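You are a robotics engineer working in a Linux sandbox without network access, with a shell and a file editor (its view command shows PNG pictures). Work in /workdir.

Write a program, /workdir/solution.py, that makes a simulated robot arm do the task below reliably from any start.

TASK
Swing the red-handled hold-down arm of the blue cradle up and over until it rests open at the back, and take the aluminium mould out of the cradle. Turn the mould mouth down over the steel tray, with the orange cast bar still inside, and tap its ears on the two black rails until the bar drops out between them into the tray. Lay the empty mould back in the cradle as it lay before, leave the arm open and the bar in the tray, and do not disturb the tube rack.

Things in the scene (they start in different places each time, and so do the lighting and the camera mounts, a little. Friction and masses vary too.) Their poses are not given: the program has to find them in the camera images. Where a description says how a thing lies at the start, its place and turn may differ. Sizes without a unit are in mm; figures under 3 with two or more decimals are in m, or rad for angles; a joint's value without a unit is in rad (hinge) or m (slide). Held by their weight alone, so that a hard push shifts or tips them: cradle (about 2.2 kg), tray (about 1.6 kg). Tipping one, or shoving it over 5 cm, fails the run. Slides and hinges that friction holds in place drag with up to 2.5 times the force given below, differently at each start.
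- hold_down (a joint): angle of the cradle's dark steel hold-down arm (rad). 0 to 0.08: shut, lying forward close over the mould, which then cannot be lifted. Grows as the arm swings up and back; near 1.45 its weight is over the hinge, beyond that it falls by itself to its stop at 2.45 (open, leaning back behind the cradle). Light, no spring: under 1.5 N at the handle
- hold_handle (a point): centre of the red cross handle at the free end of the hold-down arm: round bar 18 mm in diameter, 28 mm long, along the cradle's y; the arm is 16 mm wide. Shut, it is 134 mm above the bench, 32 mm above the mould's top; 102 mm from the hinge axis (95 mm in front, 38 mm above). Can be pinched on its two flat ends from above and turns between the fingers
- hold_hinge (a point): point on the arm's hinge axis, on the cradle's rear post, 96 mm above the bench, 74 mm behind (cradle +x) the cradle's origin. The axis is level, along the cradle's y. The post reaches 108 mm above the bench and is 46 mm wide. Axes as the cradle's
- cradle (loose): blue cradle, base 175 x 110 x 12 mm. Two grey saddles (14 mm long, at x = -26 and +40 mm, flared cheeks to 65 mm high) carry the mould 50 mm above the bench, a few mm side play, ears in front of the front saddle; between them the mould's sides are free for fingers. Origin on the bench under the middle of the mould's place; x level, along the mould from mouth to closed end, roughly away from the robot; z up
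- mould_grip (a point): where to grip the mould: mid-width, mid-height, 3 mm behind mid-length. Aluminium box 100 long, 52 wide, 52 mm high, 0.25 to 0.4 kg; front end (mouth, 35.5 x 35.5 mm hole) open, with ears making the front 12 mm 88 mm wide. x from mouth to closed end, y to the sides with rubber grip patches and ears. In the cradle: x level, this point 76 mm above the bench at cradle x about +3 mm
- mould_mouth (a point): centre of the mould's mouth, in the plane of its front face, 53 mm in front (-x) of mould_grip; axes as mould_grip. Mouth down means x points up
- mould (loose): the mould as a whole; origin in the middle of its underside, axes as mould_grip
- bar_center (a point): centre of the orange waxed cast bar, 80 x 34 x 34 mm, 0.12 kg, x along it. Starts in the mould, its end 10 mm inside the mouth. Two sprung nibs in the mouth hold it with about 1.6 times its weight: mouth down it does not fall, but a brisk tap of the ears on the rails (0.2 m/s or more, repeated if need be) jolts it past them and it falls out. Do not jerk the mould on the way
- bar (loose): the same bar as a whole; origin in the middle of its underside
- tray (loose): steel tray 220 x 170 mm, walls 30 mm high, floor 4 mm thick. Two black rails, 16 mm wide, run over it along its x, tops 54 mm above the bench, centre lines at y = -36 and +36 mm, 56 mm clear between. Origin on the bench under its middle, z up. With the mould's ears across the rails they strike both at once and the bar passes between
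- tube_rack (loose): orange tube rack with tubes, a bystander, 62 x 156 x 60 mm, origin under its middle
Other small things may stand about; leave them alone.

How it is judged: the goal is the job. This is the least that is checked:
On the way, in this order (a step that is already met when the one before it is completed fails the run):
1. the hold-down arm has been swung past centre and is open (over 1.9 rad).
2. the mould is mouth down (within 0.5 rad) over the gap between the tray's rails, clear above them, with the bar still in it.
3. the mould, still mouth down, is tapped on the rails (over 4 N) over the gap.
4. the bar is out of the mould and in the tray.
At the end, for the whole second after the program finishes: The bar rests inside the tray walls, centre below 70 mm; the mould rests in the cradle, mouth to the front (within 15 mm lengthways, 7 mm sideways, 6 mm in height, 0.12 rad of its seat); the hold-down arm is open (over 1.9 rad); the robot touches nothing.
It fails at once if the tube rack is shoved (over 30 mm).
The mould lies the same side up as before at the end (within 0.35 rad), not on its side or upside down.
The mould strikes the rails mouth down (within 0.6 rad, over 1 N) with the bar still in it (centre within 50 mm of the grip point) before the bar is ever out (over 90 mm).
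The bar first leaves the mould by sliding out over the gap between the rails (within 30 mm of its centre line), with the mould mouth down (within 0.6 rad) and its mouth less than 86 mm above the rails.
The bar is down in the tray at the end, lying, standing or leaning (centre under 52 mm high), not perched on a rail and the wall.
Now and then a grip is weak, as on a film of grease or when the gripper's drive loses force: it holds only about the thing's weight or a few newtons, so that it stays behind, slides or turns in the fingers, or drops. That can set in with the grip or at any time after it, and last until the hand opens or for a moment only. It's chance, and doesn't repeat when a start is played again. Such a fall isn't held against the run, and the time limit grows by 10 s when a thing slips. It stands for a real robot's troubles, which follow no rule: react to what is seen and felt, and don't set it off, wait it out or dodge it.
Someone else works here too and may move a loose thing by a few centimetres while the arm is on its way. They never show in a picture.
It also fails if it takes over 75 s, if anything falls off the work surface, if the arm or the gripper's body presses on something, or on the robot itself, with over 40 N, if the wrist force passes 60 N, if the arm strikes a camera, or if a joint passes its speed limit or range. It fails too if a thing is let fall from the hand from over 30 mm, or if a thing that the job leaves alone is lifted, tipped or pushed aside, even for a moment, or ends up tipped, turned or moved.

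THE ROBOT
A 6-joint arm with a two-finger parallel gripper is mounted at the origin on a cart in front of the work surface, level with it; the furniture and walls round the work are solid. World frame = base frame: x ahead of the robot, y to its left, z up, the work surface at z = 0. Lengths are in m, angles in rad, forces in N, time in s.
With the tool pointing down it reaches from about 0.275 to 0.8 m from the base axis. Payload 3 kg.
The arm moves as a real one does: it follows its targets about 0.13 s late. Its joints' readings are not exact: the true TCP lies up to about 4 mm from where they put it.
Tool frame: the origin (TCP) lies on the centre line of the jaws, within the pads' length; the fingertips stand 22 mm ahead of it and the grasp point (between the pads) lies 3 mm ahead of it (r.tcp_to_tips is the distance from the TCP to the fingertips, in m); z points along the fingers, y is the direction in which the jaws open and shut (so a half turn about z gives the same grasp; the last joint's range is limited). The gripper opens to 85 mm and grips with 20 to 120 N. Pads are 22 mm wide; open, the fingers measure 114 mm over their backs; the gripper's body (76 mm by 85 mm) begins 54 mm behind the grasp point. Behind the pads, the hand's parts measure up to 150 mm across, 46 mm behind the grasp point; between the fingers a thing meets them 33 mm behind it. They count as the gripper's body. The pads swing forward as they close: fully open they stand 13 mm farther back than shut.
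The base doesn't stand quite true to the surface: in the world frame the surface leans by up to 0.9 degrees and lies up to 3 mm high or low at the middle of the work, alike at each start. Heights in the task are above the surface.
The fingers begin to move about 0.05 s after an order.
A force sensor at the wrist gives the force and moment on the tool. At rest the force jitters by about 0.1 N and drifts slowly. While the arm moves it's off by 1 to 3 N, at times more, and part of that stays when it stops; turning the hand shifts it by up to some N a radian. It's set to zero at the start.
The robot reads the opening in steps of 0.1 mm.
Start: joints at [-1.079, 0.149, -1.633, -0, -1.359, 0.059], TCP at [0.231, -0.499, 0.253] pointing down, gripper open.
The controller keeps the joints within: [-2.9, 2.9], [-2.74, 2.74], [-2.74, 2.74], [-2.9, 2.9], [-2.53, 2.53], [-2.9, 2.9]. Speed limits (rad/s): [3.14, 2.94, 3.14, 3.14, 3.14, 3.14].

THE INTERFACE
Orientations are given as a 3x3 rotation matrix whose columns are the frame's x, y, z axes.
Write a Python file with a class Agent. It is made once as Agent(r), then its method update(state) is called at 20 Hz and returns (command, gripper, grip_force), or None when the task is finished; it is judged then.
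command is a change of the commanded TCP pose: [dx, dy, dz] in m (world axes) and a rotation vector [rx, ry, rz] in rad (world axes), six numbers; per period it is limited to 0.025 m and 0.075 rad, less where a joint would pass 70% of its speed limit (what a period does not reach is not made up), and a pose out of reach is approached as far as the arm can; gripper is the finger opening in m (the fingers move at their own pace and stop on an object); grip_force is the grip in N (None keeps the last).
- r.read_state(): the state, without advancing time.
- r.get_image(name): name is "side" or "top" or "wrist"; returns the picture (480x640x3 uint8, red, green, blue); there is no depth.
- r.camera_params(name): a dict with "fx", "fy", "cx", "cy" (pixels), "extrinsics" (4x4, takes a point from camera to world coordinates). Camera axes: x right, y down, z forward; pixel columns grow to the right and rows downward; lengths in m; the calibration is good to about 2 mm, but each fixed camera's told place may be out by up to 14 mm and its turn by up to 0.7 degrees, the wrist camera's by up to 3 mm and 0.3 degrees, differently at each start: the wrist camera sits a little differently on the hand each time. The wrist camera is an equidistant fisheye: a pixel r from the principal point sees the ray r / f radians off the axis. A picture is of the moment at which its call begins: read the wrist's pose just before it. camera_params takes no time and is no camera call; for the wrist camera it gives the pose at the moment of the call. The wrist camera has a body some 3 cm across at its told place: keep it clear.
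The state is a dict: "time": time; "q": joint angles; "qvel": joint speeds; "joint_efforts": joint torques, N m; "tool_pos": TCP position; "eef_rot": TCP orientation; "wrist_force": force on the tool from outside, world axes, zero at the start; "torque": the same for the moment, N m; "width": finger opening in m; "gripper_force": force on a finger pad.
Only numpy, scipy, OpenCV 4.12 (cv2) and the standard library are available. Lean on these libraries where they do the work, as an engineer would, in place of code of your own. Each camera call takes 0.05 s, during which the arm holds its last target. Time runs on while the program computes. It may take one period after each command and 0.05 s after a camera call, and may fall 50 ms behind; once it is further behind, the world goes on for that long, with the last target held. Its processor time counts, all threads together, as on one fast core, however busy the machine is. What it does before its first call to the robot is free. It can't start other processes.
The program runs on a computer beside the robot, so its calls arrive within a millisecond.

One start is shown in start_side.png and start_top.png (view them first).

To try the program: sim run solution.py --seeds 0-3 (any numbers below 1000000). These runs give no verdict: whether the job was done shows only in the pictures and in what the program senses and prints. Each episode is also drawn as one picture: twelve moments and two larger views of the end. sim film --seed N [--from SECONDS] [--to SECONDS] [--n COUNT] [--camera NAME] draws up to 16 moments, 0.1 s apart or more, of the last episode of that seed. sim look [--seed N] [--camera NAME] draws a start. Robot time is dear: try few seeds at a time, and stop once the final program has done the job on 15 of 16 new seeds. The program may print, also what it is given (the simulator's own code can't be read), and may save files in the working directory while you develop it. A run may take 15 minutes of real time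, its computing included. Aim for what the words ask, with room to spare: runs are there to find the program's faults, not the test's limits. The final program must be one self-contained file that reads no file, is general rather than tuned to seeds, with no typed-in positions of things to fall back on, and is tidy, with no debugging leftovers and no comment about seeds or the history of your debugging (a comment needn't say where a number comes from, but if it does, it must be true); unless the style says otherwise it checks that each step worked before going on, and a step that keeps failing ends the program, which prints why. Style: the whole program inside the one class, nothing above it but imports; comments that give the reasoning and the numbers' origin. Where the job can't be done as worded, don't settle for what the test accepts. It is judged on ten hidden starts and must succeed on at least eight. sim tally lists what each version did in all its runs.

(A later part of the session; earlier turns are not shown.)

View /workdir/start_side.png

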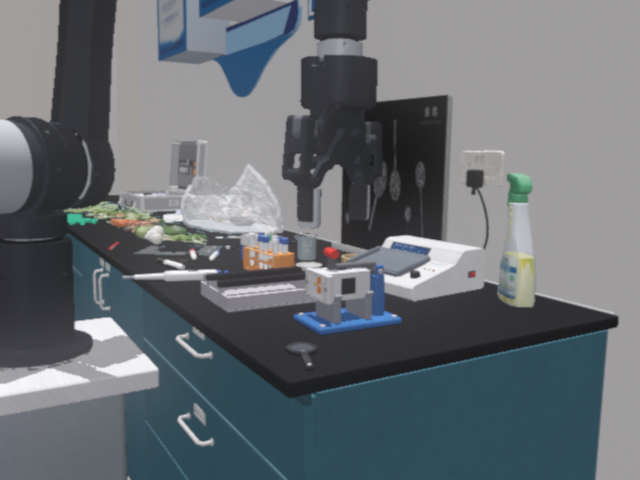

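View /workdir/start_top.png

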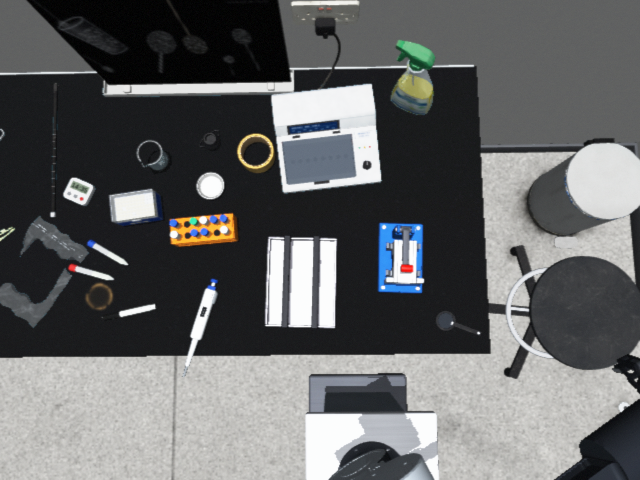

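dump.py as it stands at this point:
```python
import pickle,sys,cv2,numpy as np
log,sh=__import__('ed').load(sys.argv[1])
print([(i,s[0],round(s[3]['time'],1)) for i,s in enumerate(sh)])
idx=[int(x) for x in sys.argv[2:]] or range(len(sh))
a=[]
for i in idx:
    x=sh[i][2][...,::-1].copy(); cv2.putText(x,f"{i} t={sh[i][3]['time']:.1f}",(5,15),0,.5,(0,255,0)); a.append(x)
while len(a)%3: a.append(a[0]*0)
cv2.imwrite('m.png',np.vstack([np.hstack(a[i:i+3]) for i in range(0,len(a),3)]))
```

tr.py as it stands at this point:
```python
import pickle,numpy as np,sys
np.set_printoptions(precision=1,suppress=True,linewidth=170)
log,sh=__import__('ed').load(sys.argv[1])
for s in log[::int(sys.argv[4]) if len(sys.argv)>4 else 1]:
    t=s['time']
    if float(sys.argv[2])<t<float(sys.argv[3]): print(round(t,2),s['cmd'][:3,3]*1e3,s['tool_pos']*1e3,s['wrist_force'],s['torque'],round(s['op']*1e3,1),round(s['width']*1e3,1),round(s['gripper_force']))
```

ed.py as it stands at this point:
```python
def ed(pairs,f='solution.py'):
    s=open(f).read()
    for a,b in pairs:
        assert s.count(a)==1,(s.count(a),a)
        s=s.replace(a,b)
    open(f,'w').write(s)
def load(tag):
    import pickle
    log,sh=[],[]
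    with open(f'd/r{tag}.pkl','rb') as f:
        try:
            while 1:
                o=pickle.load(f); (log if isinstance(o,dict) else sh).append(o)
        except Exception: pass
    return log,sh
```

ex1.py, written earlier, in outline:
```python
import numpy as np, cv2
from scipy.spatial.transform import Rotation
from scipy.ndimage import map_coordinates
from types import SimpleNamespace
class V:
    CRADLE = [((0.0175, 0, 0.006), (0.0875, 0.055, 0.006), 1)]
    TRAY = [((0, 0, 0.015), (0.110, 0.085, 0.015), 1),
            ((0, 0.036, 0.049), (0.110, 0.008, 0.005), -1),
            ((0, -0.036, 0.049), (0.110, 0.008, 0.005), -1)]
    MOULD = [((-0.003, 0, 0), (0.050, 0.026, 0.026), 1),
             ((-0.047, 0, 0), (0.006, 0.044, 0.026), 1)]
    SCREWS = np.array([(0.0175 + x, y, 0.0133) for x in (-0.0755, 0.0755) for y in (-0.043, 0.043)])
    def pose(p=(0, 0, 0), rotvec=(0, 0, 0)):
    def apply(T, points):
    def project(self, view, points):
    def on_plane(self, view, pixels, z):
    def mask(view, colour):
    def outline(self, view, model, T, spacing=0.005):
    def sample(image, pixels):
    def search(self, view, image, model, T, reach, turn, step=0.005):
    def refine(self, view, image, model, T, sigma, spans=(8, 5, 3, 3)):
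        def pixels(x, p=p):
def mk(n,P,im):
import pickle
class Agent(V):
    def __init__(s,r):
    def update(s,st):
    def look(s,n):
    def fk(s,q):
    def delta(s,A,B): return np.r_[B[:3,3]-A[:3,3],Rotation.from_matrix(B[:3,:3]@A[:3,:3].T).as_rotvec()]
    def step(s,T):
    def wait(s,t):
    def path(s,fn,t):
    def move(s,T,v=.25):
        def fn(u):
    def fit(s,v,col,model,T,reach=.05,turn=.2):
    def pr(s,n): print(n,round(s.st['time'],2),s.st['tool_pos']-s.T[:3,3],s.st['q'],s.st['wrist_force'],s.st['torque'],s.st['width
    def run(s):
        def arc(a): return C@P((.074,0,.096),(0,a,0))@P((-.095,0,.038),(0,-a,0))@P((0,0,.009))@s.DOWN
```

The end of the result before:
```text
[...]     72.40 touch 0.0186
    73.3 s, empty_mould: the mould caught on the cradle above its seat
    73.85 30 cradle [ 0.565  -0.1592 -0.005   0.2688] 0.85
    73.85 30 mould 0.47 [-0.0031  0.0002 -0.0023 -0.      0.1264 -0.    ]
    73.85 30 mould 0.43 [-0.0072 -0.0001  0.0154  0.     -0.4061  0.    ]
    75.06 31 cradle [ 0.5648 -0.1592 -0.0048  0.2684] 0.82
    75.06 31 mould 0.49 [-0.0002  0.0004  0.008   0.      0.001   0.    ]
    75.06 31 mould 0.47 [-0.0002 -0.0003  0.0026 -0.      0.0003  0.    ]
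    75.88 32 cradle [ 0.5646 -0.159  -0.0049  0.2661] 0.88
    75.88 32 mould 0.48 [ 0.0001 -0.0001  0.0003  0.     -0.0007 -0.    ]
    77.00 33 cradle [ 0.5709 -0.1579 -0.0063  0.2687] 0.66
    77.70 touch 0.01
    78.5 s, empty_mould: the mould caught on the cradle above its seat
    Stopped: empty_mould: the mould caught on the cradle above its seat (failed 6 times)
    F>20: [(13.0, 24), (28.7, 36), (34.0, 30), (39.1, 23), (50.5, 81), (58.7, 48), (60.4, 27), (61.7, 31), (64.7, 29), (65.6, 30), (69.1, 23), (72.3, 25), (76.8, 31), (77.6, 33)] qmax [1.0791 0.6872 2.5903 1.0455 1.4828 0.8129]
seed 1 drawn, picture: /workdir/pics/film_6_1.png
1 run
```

```bash
cd /workdir; python3 dump.py 075 7 8 10 12 13 17 18 20 21; python3 tr.py 075 20.3 29.6 2; cp d/r075.pkl d/rA.pkl
```

View /workdir/m.png

```text
[(0, 'top', 0.1), (1, 'wrist', 2.5), (2, 'wrist', 3.2), (3, 'wrist', 4.2), (4, 'wrist', 9.3), (5, 'wrist', 10.7), (6, 'wrist', 12.1), (7, 'wrist', 14.9), (8, 'wrist', 16.5), (9, 'top', 20.2), (10, 'wrist', 20.2), (11, 'wrist', 20.4), (12, 'wrist', 23.1), (13, 'wrist', 30.6), (14, 'wrist', 35.9), (15, 'wrist', 41.0), (16, 'wrist', 41.2), (17, 'wrist', 43.4), (18, 'wrist', 56.6), (19, 'wrist', 57.9), (20, 'wrist', 59.6), (21, 'wrist', 61.1), (22, 'wrist', 63.3), (23, 'wrist', 63.9), (24, 'wrist', 65.4), (25, 'wrist', 67.2), (26, 'wrist', 67.9), (27, 'wrist', 68.9), (28, 'wrist', 70.7), (29, 'wrist', 71.9), (30, 'wrist', 73.8), (31, 'wrist', 75.1), (32, 'wrist', 75.9), (33, 'wrist', 77.0)]
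20.48 [547.   87.8 149.2] [546.1  87.1 149.7] [-4.7  4.5 -3.4] [-0.   1.4  0. ] 37.0 51.1 89
20.58 [549.   88.6 149.2] [546.4  87.2 150. ] [-5.   4.2 -3.4] [-0.   1.4  0. ] 37.0 51.1 89
20.68 [549.9  89.  149.2] [547.9  87.6 151.4] [-4.9  3.9 -2.3] [-0.   1.3 -0. ] 37.0 51.1 89
20.78 [549.9  89.  145.2] [549.4  89.3 150.6] [-4.6  4.4 -3.1] [0.  1.4 0. ] 37.0 51.1 89
20.88 [549.9  89.  141.2] [550.   90.  149.3] [-4.9  4.1 -2.4] [-0.   1.3  0. ] 37.0 51.1 89
20.98 [549.9  89.  137.2] [549.2  89.2 143.4] [-4.6  4.3 -3.6] [-0.   1.5 -0. ] 37.0 51.1 89
21.08 [549.9  89.  133.2] [549.3  88.7 139.4] [-4.7  4.2 -3. ] [-0.   1.4  0. ] 37.0 51.1 89
21.18 [549.9  89.  129.2] [549.6  88.6 135.7] [-4.5  4.6 -3.6] [0.  1.4 0. ] 37.0 51.1 89
21.28 [549.9  89.  125.2] [549.8  88.4 132. ] [-4.4  4.9 -3.3] [-0.   1.4  0. ] 37.0 51.1 89
21.38 [549.9  89.  121.2] [550.   88.1 128.3] [-4.7  4.4 -2.9] [-0.   1.4  0. ] 37.0 51.1 89
21.48 [549.9  89.  117.2] [550.1  87.9 124.5] [-4.7  4.8 -3.2] [-0.   1.4  0. ] 37.0 51.1 89
21.58 [549.9  89.  113.3] [550.2  87.6 120.6] [-4.5  4.6 -2.9] [-0.   1.4  0. ] 37.0 51.1 89
21.68 [549.9  89.  110.9] [550.2  87.3 116.6] [-4.3  4.4 -2.6] [-0.   1.4  0. ] 37.0 51.1 89
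21.78 [549.9  89.  109.8] [550.1  87.8 113. ] [-4.3  4.8 -3.2] [-0.   1.4  0. ] 37.0 51.1 89
21.88 [549.9  89.  109. ] [549.9  88.3 110.7] [-4.7  4.7 -3. ] [-0.   1.4  0. ] 37.0 51.1 89
21.98 [549.9  89.  108.2] [550.   88.6 109.9] [-4.9  4.6 -3.1] [0.  1.4 0. ] 37.0 51.1 89
22.08 [549.9  89.  107.4] [550.1  88.8 109.4] [-4.5  4.7 -3. ] [-0.   1.4  0. ] 37.0 51.1 89
22.18 [549.9  89.  106.6] [550.1  88.8 108.7] [-4.6  4.8 -3. ] [-0.   1.4  0. ] 37.0 51.1 89
22.28 [549.9  89.  105.8] [550.1  88.8 107.9] [-4.5  4.5 -2.8] [0.  1.4 0. ] 37.0 51.1 89
22.38 [549.9  89.  105. ] [550.   88.8 107. ] [-4.6  4.5 -2.8] [0.  1.4 0. ] 37.0 51.1 89
22.48 [549.9  89.  104.2] [550.   88.8 106.1] [-4.5  4.5 -2.8] [-0.   1.4  0. ] 37.0 51.1 89
22.58 [549.9  89.  103.4] [550.   88.8 105.3] [-4.5  4.8 -2.6] [0.  1.4 0. ] 37.0 51.1 89
22.68 [549.9  89.  102.6] [550.   88.8 104.5] [-4.6  4.6 -2.6] [-0.   1.4  0. ] 37.0 51.1 89
22.78 [549.9  89.  101.8] [550.   88.8 103.7] [-4.5  4.8 -2.7] [-0.   1.4  0. ] 37.0 51.1 89
22.88 [549.9  89.  101. ] [550.1  88.8 103.2] [-5.   4.9 -0. ] [0.1 1.  0. ] 37.0 51.1 89
22.98 [549.9  89.  103.2] [550.5  88.8 103.2] [-5.7  4.6  3.5] [0.2 0.6 0. ] 37.0 51.1 89
23.08 [549.9  89.  103.2] [550.6  88.9 103.2] [-5.6  4.8  3. ] [0.2 0.6 0. ] 70.0 51.1 89
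23.39 [549.9  89.  103.2] [550.8  89.5 103.6] [-5.1  4.6  1.7] [-0.1  0.6  0. ] 70.0 56.9 0
23.49 [549.9  89.  103.2] [551.1  89.6 104.5] [-4.6  4.5  1.8] [-0.   0.6  0. ] 70.0 69.5 0
23.59 [549.9  89.  103.2] [551.2  89.7 105. ] [-4.6  4.8  2. ] [-0.1  0.5  0. ] 70.0 70.0 0
23.69 [550.5  89.3 103.2] [551.2  89.9 104.8] [-4.5  4.9  1.7] [-0.   0.5  0. ] 70.0 70.0 0
23.79 [552.1  90.1 103.2] [551.2  89.9 104.8] [-4.6  4.8  1.8] [-0.1  0.6  0. ] 70.0 70.0 0
23.89 [553.9  91.  103.2] [551.1  89.2 105.5] [-4.4  4.9  2. ] [-0.1  0.5  0. ] 70.0 70.0 0
23.99 [555.1  91.6 103.2] [551.   88.2 104.6] [-4.7  5.2  1.7] [-0.   0.6  0. ] 70.0 70.0 0
24.09 [555.3  91.7 103.2] [553.   89.8 103.3] [-5.   4.7  1.4] [-0.1  0.5  0. ] 70.0 70.0 0
24.19 [555.3  91.7 103.2] [554.2  90.7 102.4] [-4.9  4.6  1.9] [-0.1  0.6  0. ] 70.0 70.0 0
24.29 [555.3  91.7 103.2] [554.7  91.1 102.6] [-4.8  4.6  1.9] [-0.   0.5  0. ] 70.0 70.0 0
24.39 [555.3  91.7 103.2] [554.9  91.2 103. ] [-5.1  4.6  1.6] [-0.1  0.5  0. ] 58.0 70.0 0
24.49 [555.3  91.7 103.2] [555.   91.3 103.2] [-4.7  4.8  1.5] [-0.1  0.6 -0. ] 55.0 58.8 0
24.59 [555.3  91.7 103.2] [555.1  91.3 103.3] [-5.6  3.7  1.6] [-0.1  0.5 -0.1] 52.0 55.1 0
24.69 [555.3  91.7 103.2] [555.1  91.4 103.4] [-6.   5.   2.4] [0.  0.5 0. ] 49.0 52.1 4
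24.79 [555.3  91.7 103.2] [555.1  91.3 103.4] [-5.1  4.6  2.8] [0.1 0.4 0. ] 37.0 51.9 24
24.89 [555.3  91.7 103.8] [555.1  91.3 103.4] [-5.5  4.6  3.1] [0.1 0.3 0. ] 37.0 51.9 24
24.99 [555.3  91.7 104.4] [555.1  91.3 103.5] [-5.4  5.   2.6] [0.1 0.4 0.1] 37.0 51.3 66
25.09 [555.3  91.7 104.4] [555.1  91.3 103.5] [-5.2  4.7  3.3] [0.1 0.3 0. ] 37.0 51.2 86
25.19 [555.3  91.7 104.8] [555.1  91.3 103.5] [-5.3  4.7  3.2] [0.1 0.3 0. ] 37.0 51.2 86
25.29 [555.3  91.7 107.8] [555.3  91.4 104. ] [-4.8  4.9 -2.3] [-0.   1.3  0. ] 37.0 51.2 86
25.39 [555.3  91.7 113.4] [556.   92.2 105.8] [-5.6  4.4 -3.1] [-0.   1.3 -0. ] 37.0 51.2 86
25.49 [555.3  91.7 120.8] [557.8  94.1 111.2] [-4.3  4.6 -3. ] [-0.   1.3  0. ] 37.0 51.2 86
25.59 [555.3  91.7 129. ] [557.8  94.4 117.9] [-4.7  4.8 -2.8] [-0.   1.3  0. ] 37.0 51.2 86
25.69 [555.3  91.7 136.9] [556.7  93.9 124.9] [-4.5  4.7 -2.9] [-0.   1.3 -0. ] 37.0 51.2 86
25.79 [555.3  91.7 143.5] [556.6  94.5 133.6] [-5.1  4.7 -2.5] [-0.   1.2  0. ] 37.0 51.2 86
25.89 [555.3  91.7 147.9] [556.7  95.  141.6] [-4.7  5.1 -2.1] [-0.   1.2  0. ] 37.0 51.2 86
25.99 [555.3  91.7 149.4] [556.2  95.1 147.4] [-4.9  4.3 -1.5] [-0.   1.2  0. ] 37.0 51.2 86
26.09 [554.3  91.5 149.4] [555.7  95.  150.5] [-4.4  4.4 -1.8] [-0.   1.2  0. ] 37.0 51.2 86
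26.19 [551.7  91.1 149.4] [555.2  94.2 150.8] [-4.7  4.7 -2.1] [-0.   1.2  0. ] 37.0 51.2 86
26.29 [548.7  90.5 149.4] [553.3  92.7 149.1] [-4.3  4.5 -2.4] [-0.   1.2  0. ] 37.0 51.2 86
26.39 [546.8  90.2 149.4] [550.6  91.3 148.7] [-4.9  4.4 -2.4] [-0.   1.2  0. ] 37.0 51.2 86
26.49 [546.5  90.1 147.4] [548.2  90.6 149.9] [-4.8  4.6 -2.3] [-0.   1.2  0. ] 37.0 51.2 86
26.59 [546.5  90.1 143.4] [547.2  90.3 151. ] [-4.8  4.7 -1.6] [-0.   1.1  0. ] 37.0 51.2 86
26.69 [546.5  90.1 139.4] [546.8  90.1 149.4] [-4.5  4.7 -0.3] [-0.   1.   0.1] 37.0 51.2 86
26.79 [546.5  90.1 135.4] [545.6  88.5 143.6] [-4.8  4.5 -1.5] [-0.   1.2 -0. ] 37.0 51.2 86
26.89 [546.5  90.1 131.4] [544.7  87.7 137.5] [-4.9  5.  -1.5] [-0.   1.2  0. ] 37.0 51.2 86
26.99 [546.5  90.1 134.7] [545.2  87.1 134.7] [-4.7  5.9  6.5] [ 0.1 -0.3  0.2] 37.0 51.2 86
27.09 [546.5  90.1 135.3] [546.2  87.4 134.6] [-5.2  5.   8.6] [ 0.  -0.8  0.1] 37.0 51.2 86
27.19 [546.5  90.1 140.3] [546.2  87.3 134.6] [-5.4  4.8  8.8] [ 0.  -0.8  0. ] 37.0 51.2 86
27.29 [546.5  90.1 149.2] [546.3  88.3 135. ] [-4.8  4.6 -2.3] [-0.   1.2  0. ] 37.0 51.2 86
27.39 [546.5  90.1 159.9] [547.   90.1 140.1] [-4.6  5.2 -2.6] [-0.   1.3  0. ] 37.0 51.2 86
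27.49 [546.5  90.1 169.9] [547.9  91.3 151.6] [-4.6  4.4 -1.8] [-0.   1.2  0. ] 37.0 51.2 86
27.59 [546.5  90.1 177.1] [548.   91.9 162.8] [-4.3  4.8 -1.8] [-0.   1.2  0. ] 37.0 51.2 86
27.69 [546.5  90.1 179.7] [548.1  92.  172.8] [-4.4  4.4 -1.3] [-0.   1.1  0. ] 37.0 51.2 86
27.79 [546.5  90.1 179.7] [548.   91.7 179.4] [-4.9  4.6 -0.8] [-0.   1.1  0. ] 37.0 51.2 86
27.89 [546.5  90.1 179.7] [547.5  91.  181.1] [-4.5  4.9 -1.7] [-0.   1.1  0.1] 37.0 51.2 86
27.99 [546.5  90.1 179.7] [547.   90.4 180.3] [-4.4  4.9 -2. ] [-0.   1.2  0. ] 37.0 51.2 86
28.09 [546.5  90.1 179.7] [546.7  90.1 179.8] [-4.3  4.7 -1.8] [-0.   1.2  0. ] 37.0 51.2 86
28.19 [546.5  90.1 179.7] [546.6  90.  179.6] [-4.3  4.8 -1.9] [-0.   1.2  0. ] 37.0 51.2 86
28.29 [546.5  90.1 179.7] [546.5  89.9 179.5] [-4.2  4.6 -1.9] [-0.   1.2  0. ] 37.0 51.2 86
28.39 [546.5  90.1 167.2] [546.6  89.9 180. ] [-4.1  4.3 -1.8] [-0.   1.2  0. ] 37.0 51.2 86
28.49 [546.5  90.1 142.2] [546.5  89.7 179. ] [-3.8  5.1  0.6] [-0.   1.   0.1] 37.0 51.2 86
28.59 [546.5  90.1 135.7] [546.1  86.1 165.1] [-4.1  4.5  0.8] [-0.  1.  0.] 37.0 51.2 86
28.69 [546.5  90.1 135.7] [543.8  82.6 139.6] [-4.4  4.2 -4.6] [-0.   1.4  0. ] 37.0 51.2 86
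28.79 [546.5  90.1 135.7] [544.7  82.4 135.1] [-3.1  5.3 -1.7] [0.  1.2 0.1] 37.0 51.2 86
28.89 [546.5  90.1 135.7] [544.6  83.3 134.9] [-4.4  4.3 -1.2] [-0.   1.1  0. ] 37.0 51.2 86
28.99 [546.5  90.1 135.7] [544.9  85.5 135.5] [-4.4  4.7 -1.8] [-0.   1.2  0. ] 37.0 51.2 86
29.09 [546.5  90.1 135.7] [546.   87.6 136.8] [-4.3  4.7 -2. ] [-0.   1.2  0. ] 37.0 51.2 86
29.19 [546.5  90.1 136.1] [546.5  88.9 137.6] [-4.6  4.8 -1.8] [-0.   1.2  0.1] 37.0 51.2 86
29.29 [546.5  90.1 139.4] [546.5  89.5 137.2] [-4.7  4.6 -2.1] [-0.   1.2  0. ] 37.0 51.2 86
29.39 [546.5  90.1 145.4] [546.4  89.8 136.6] [-4.6  4.7 -2.2] [-0.   1.2  0. ] 37.0 51.2 86
29.49 [546.5  90.1 153.4] [546.8  91.6 138.5] [-4.7  4.9 -2.8] [-0.   1.3  0.1] 37.0 51.2 86
29.59 [546.5  90.1 162. ] [548.1  92.5 147.4] [-3.8  4.4 -2.6] [-0.   1.2  0. ] 37.0 51.2 86
```

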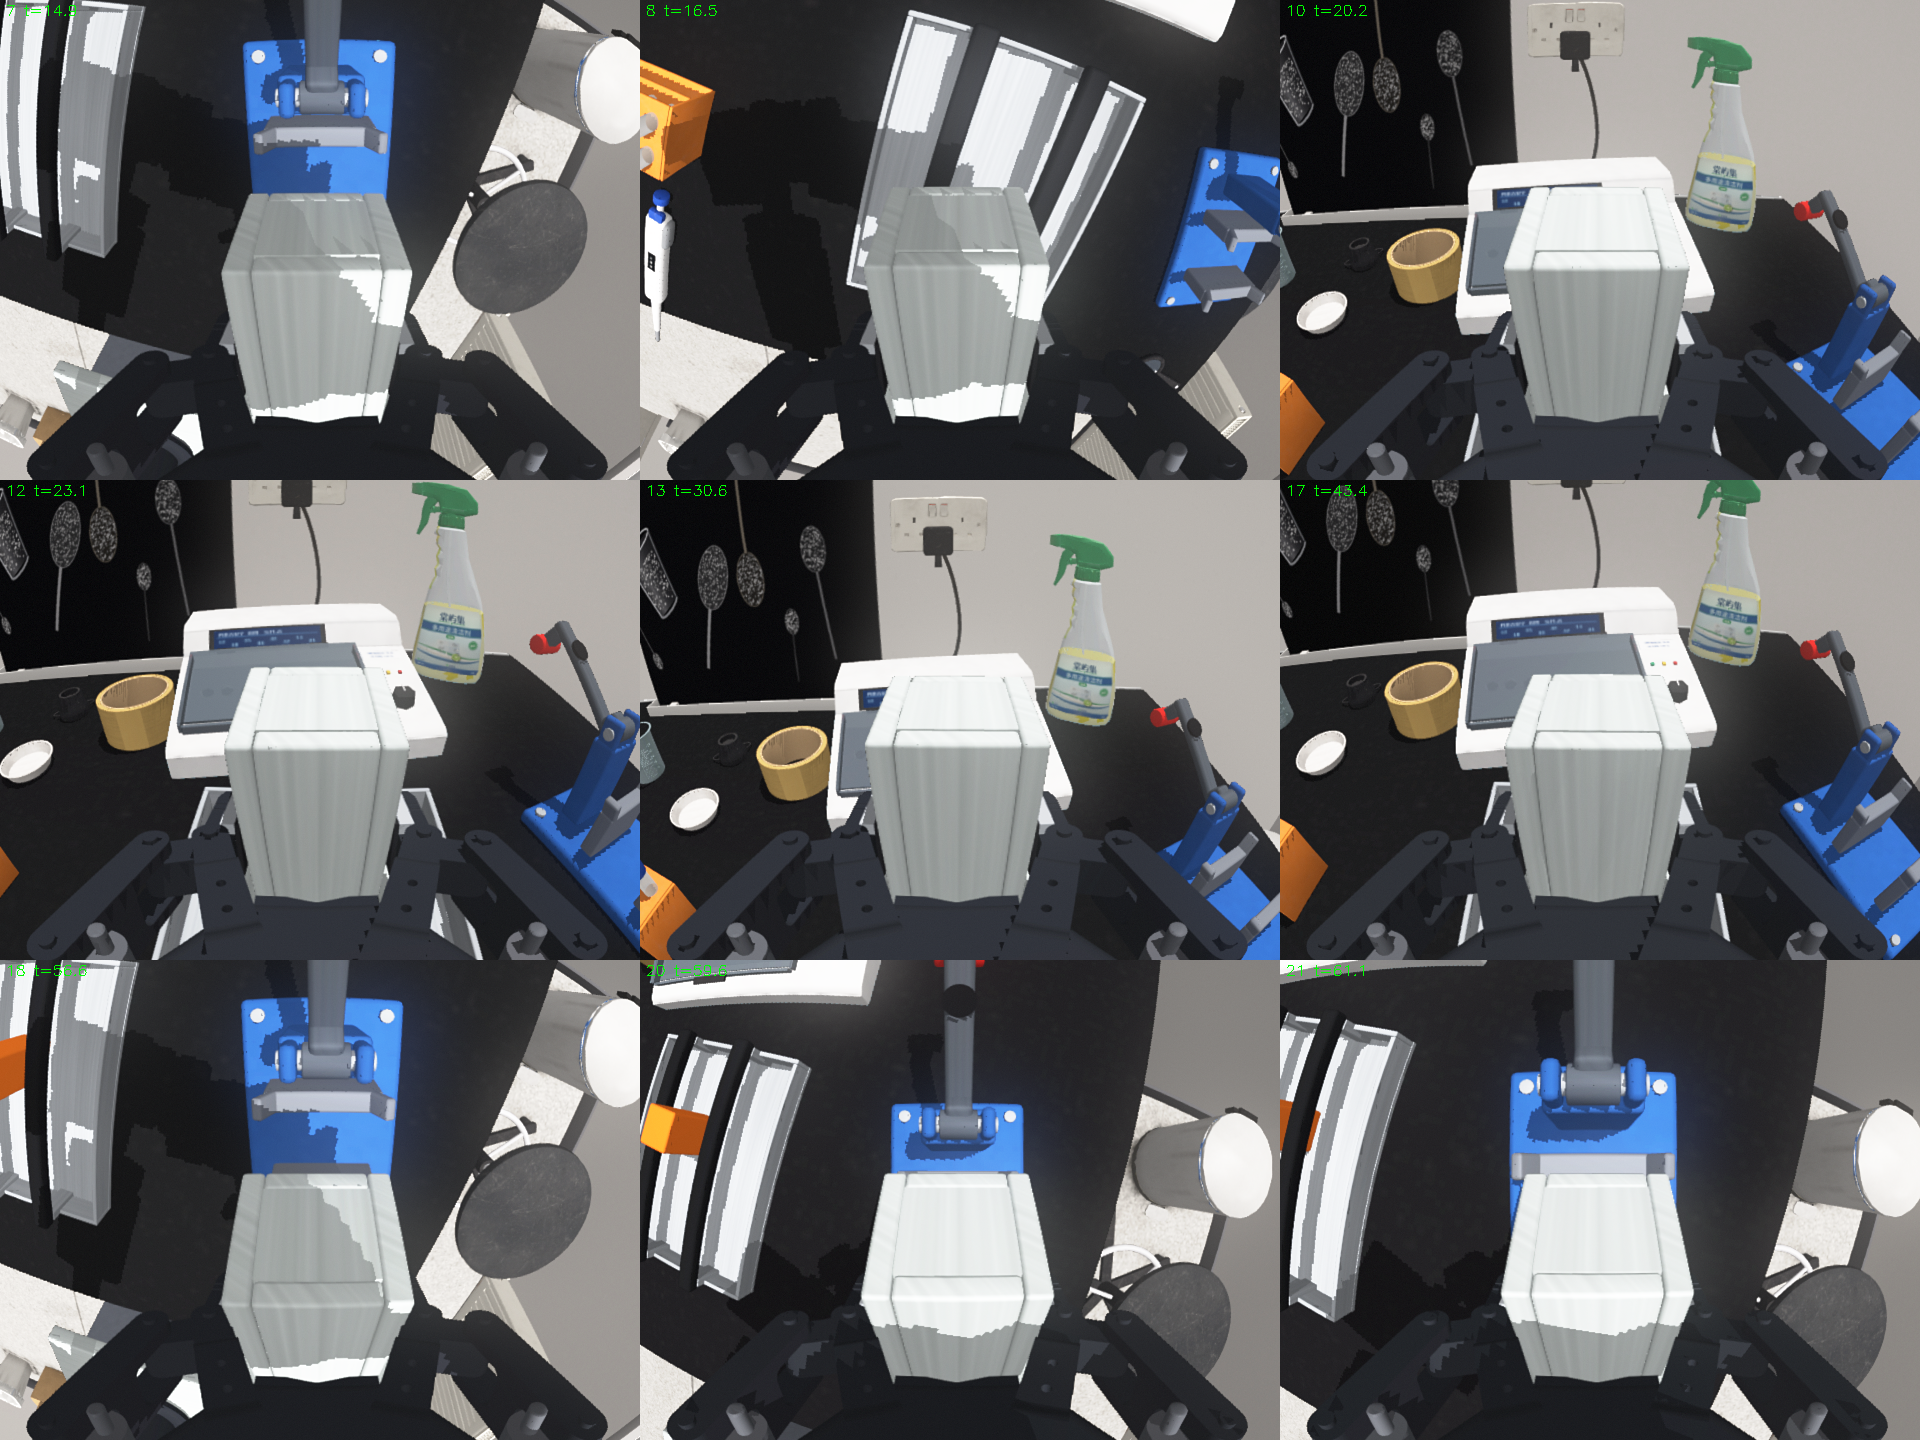

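```bash
cd /workdir; cat > an2.py <<'E'
import numpy as np,pickle,cv2
from ed import load
from scipy.optimize import least_squares
import ex1
np.set_printoptions(precision=3,suppress=True,linewidth=170)
a=ex1.Agent(None)
log,sh=load('A')
L=[s for s in log if 28.3<s['time']<29.3]
q0=L[0]['q']
for s in L:
    qc=least_squares(lambda q:a.delta(a.fk(q),s['cmd']),s['q']).x
    print(round(s['time'],2),qc-q0,s['q']-q0,s['qvel'])
sh1=pickle.load(open('d/e1.pkl','rb'))[1]
o=[]
for s in [sh[7],sh[8],sh[10],sh[18],sh[20],sh1[7],sh1[9],sh1[10],sh1[11],sh1[5]]:
    g=cv2.GaussianBlur(np.log(np.maximum(s[2].min(2),50).astype(np.float32)),(0,0),.8)
    b=cv2.morphologyEx(g,cv2.MORPH_BLACKHAT,np.ones((7,7)));b=b*b/(b*b+.04**2)
    o.append(cv2.resize((b*255).astype(np.uint8)[100:440,195:455],None,fx=1.5,fy=1.5))
cv2.imwrite('m.png',np.vstack([np.hstack(o[:5]),np.hstack(o[5:])]))
E
python3 an2.py
```

View /workdir/m.png

```text
28.34 [ 0.001  0.     0.     0.001  0.    -0.   ] [0. 0. 0. 0. 0. 0.] [ 0.001 -0.014 -0.002 -0.    -0.001  0.   ]
28.39 [ 0.004  0.05   0.002 -0.028  0.037  0.044] [-0.    -0.001 -0.     0.    -0.    -0.   ] [-0.    -0.012  0.002  0.002  0.001 -0.002]
28.44 [ 0.008  0.1    0.006 -0.055  0.073  0.085] [-0.    -0.001 -0.     0.     0.    -0.   ] [-0.001  0.003  0.003  0.001 -0.002 -0.001]
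28.49 [ 0.01   0.152  0.012 -0.078  0.11   0.124] [ 0.     0.002  0.    -0.001  0.002  0.009] [-0.     0.203 -0.006 -0.071  0.142  0.414]
28.54 [ 0.013  0.204  0.018 -0.099  0.146  0.159] [ 0.     0.022  0.    -0.012  0.019  0.035] [-0.002  0.582  0.001 -0.368  0.522  0.591]
28.59 [ 0.012  0.179  0.015 -0.09   0.129  0.142] [ 0.     0.059  0.    -0.034  0.05   0.067] [ 0.     0.872  0.003 -0.486  0.696  0.675]
28.64 [ 0.012  0.179  0.015 -0.09   0.129  0.142] [ 0.     0.106  0.001 -0.058  0.085  0.101] [ 0.011  0.982  0.051 -0.43   0.658  0.606]
28.69 [ 0.012  0.179  0.015 -0.09   0.129  0.142] [ 0.001  0.148  0.004 -0.074  0.109  0.122] [ 0.005  0.636  0.028 -0.203  0.298  0.257]
28.74 [ 0.012  0.179  0.015 -0.09   0.129  0.142] [ 0.001  0.168  0.006 -0.081  0.122  0.134] [ 0.017  0.222  0.049 -0.106  0.308  0.137]
28.79 [ 0.012  0.179  0.015 -0.09   0.129  0.142] [ 0.001  0.173  0.009 -0.083  0.129  0.135] [ 0.01   0.016  0.017 -0.    -0.011  0.064]
28.84 [ 0.012  0.179  0.015 -0.09   0.129  0.142] [ 0.002  0.173  0.009 -0.083  0.128  0.138] [ 0.014 -0.002  0.002 -0.003 -0.003  0.034]
28.89 [ 0.012  0.179  0.015 -0.09   0.129  0.142] [ 0.003  0.173  0.009 -0.083  0.128  0.139] [ 0.023  0.     0.001 -0.013  0.002  0.02 ]
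28.94 [ 0.012  0.179  0.015 -0.09   0.129  0.142] [ 0.004  0.173  0.009 -0.085  0.128  0.14 ] [ 0.028  0.001  0.    -0.039 -0.001  0.014]
28.99 [ 0.012  0.179  0.015 -0.09   0.129  0.142] [ 0.006  0.173  0.009 -0.087  0.128  0.141] [ 0.026 -0.001  0.023 -0.027 -0.003  0.006]
29.04 [ 0.012  0.179  0.015 -0.09   0.129  0.142] [ 0.007  0.173  0.011 -0.088  0.128  0.141] [ 0.023  0.002  0.025 -0.013  0.001  0.005]
29.09 [ 0.012  0.179  0.015 -0.09   0.129  0.142] [ 0.008  0.173  0.012 -0.088  0.128  0.141] [ 0.02   0.001  0.022 -0.008  0.003  0.006]
29.14 [ 0.012  0.179  0.015 -0.09   0.129  0.142] [ 0.009  0.173  0.013 -0.089  0.128  0.141] [ 0.016 -0.001  0.014 -0.008 -0.     0.003]
29.19 [ 0.011  0.177  0.015 -0.089  0.128  0.141] [ 0.009  0.173  0.013 -0.089  0.128  0.142] [ 0.013  0.004  0.009 -0.006  0.002  0.003]
29.24 [ 0.011  0.172  0.014 -0.087  0.124  0.138] [ 0.01   0.174  0.013 -0.089  0.128  0.142] [ 0.008  0.014  0.007 -0.005  0.001  0.001]
29.29 [ 0.011  0.164  0.013 -0.083  0.118  0.132] [ 0.01   0.174  0.014 -0.089  0.128  0.142] [ 0.005  0.009 -0.     0.    -0.     0.001]
```

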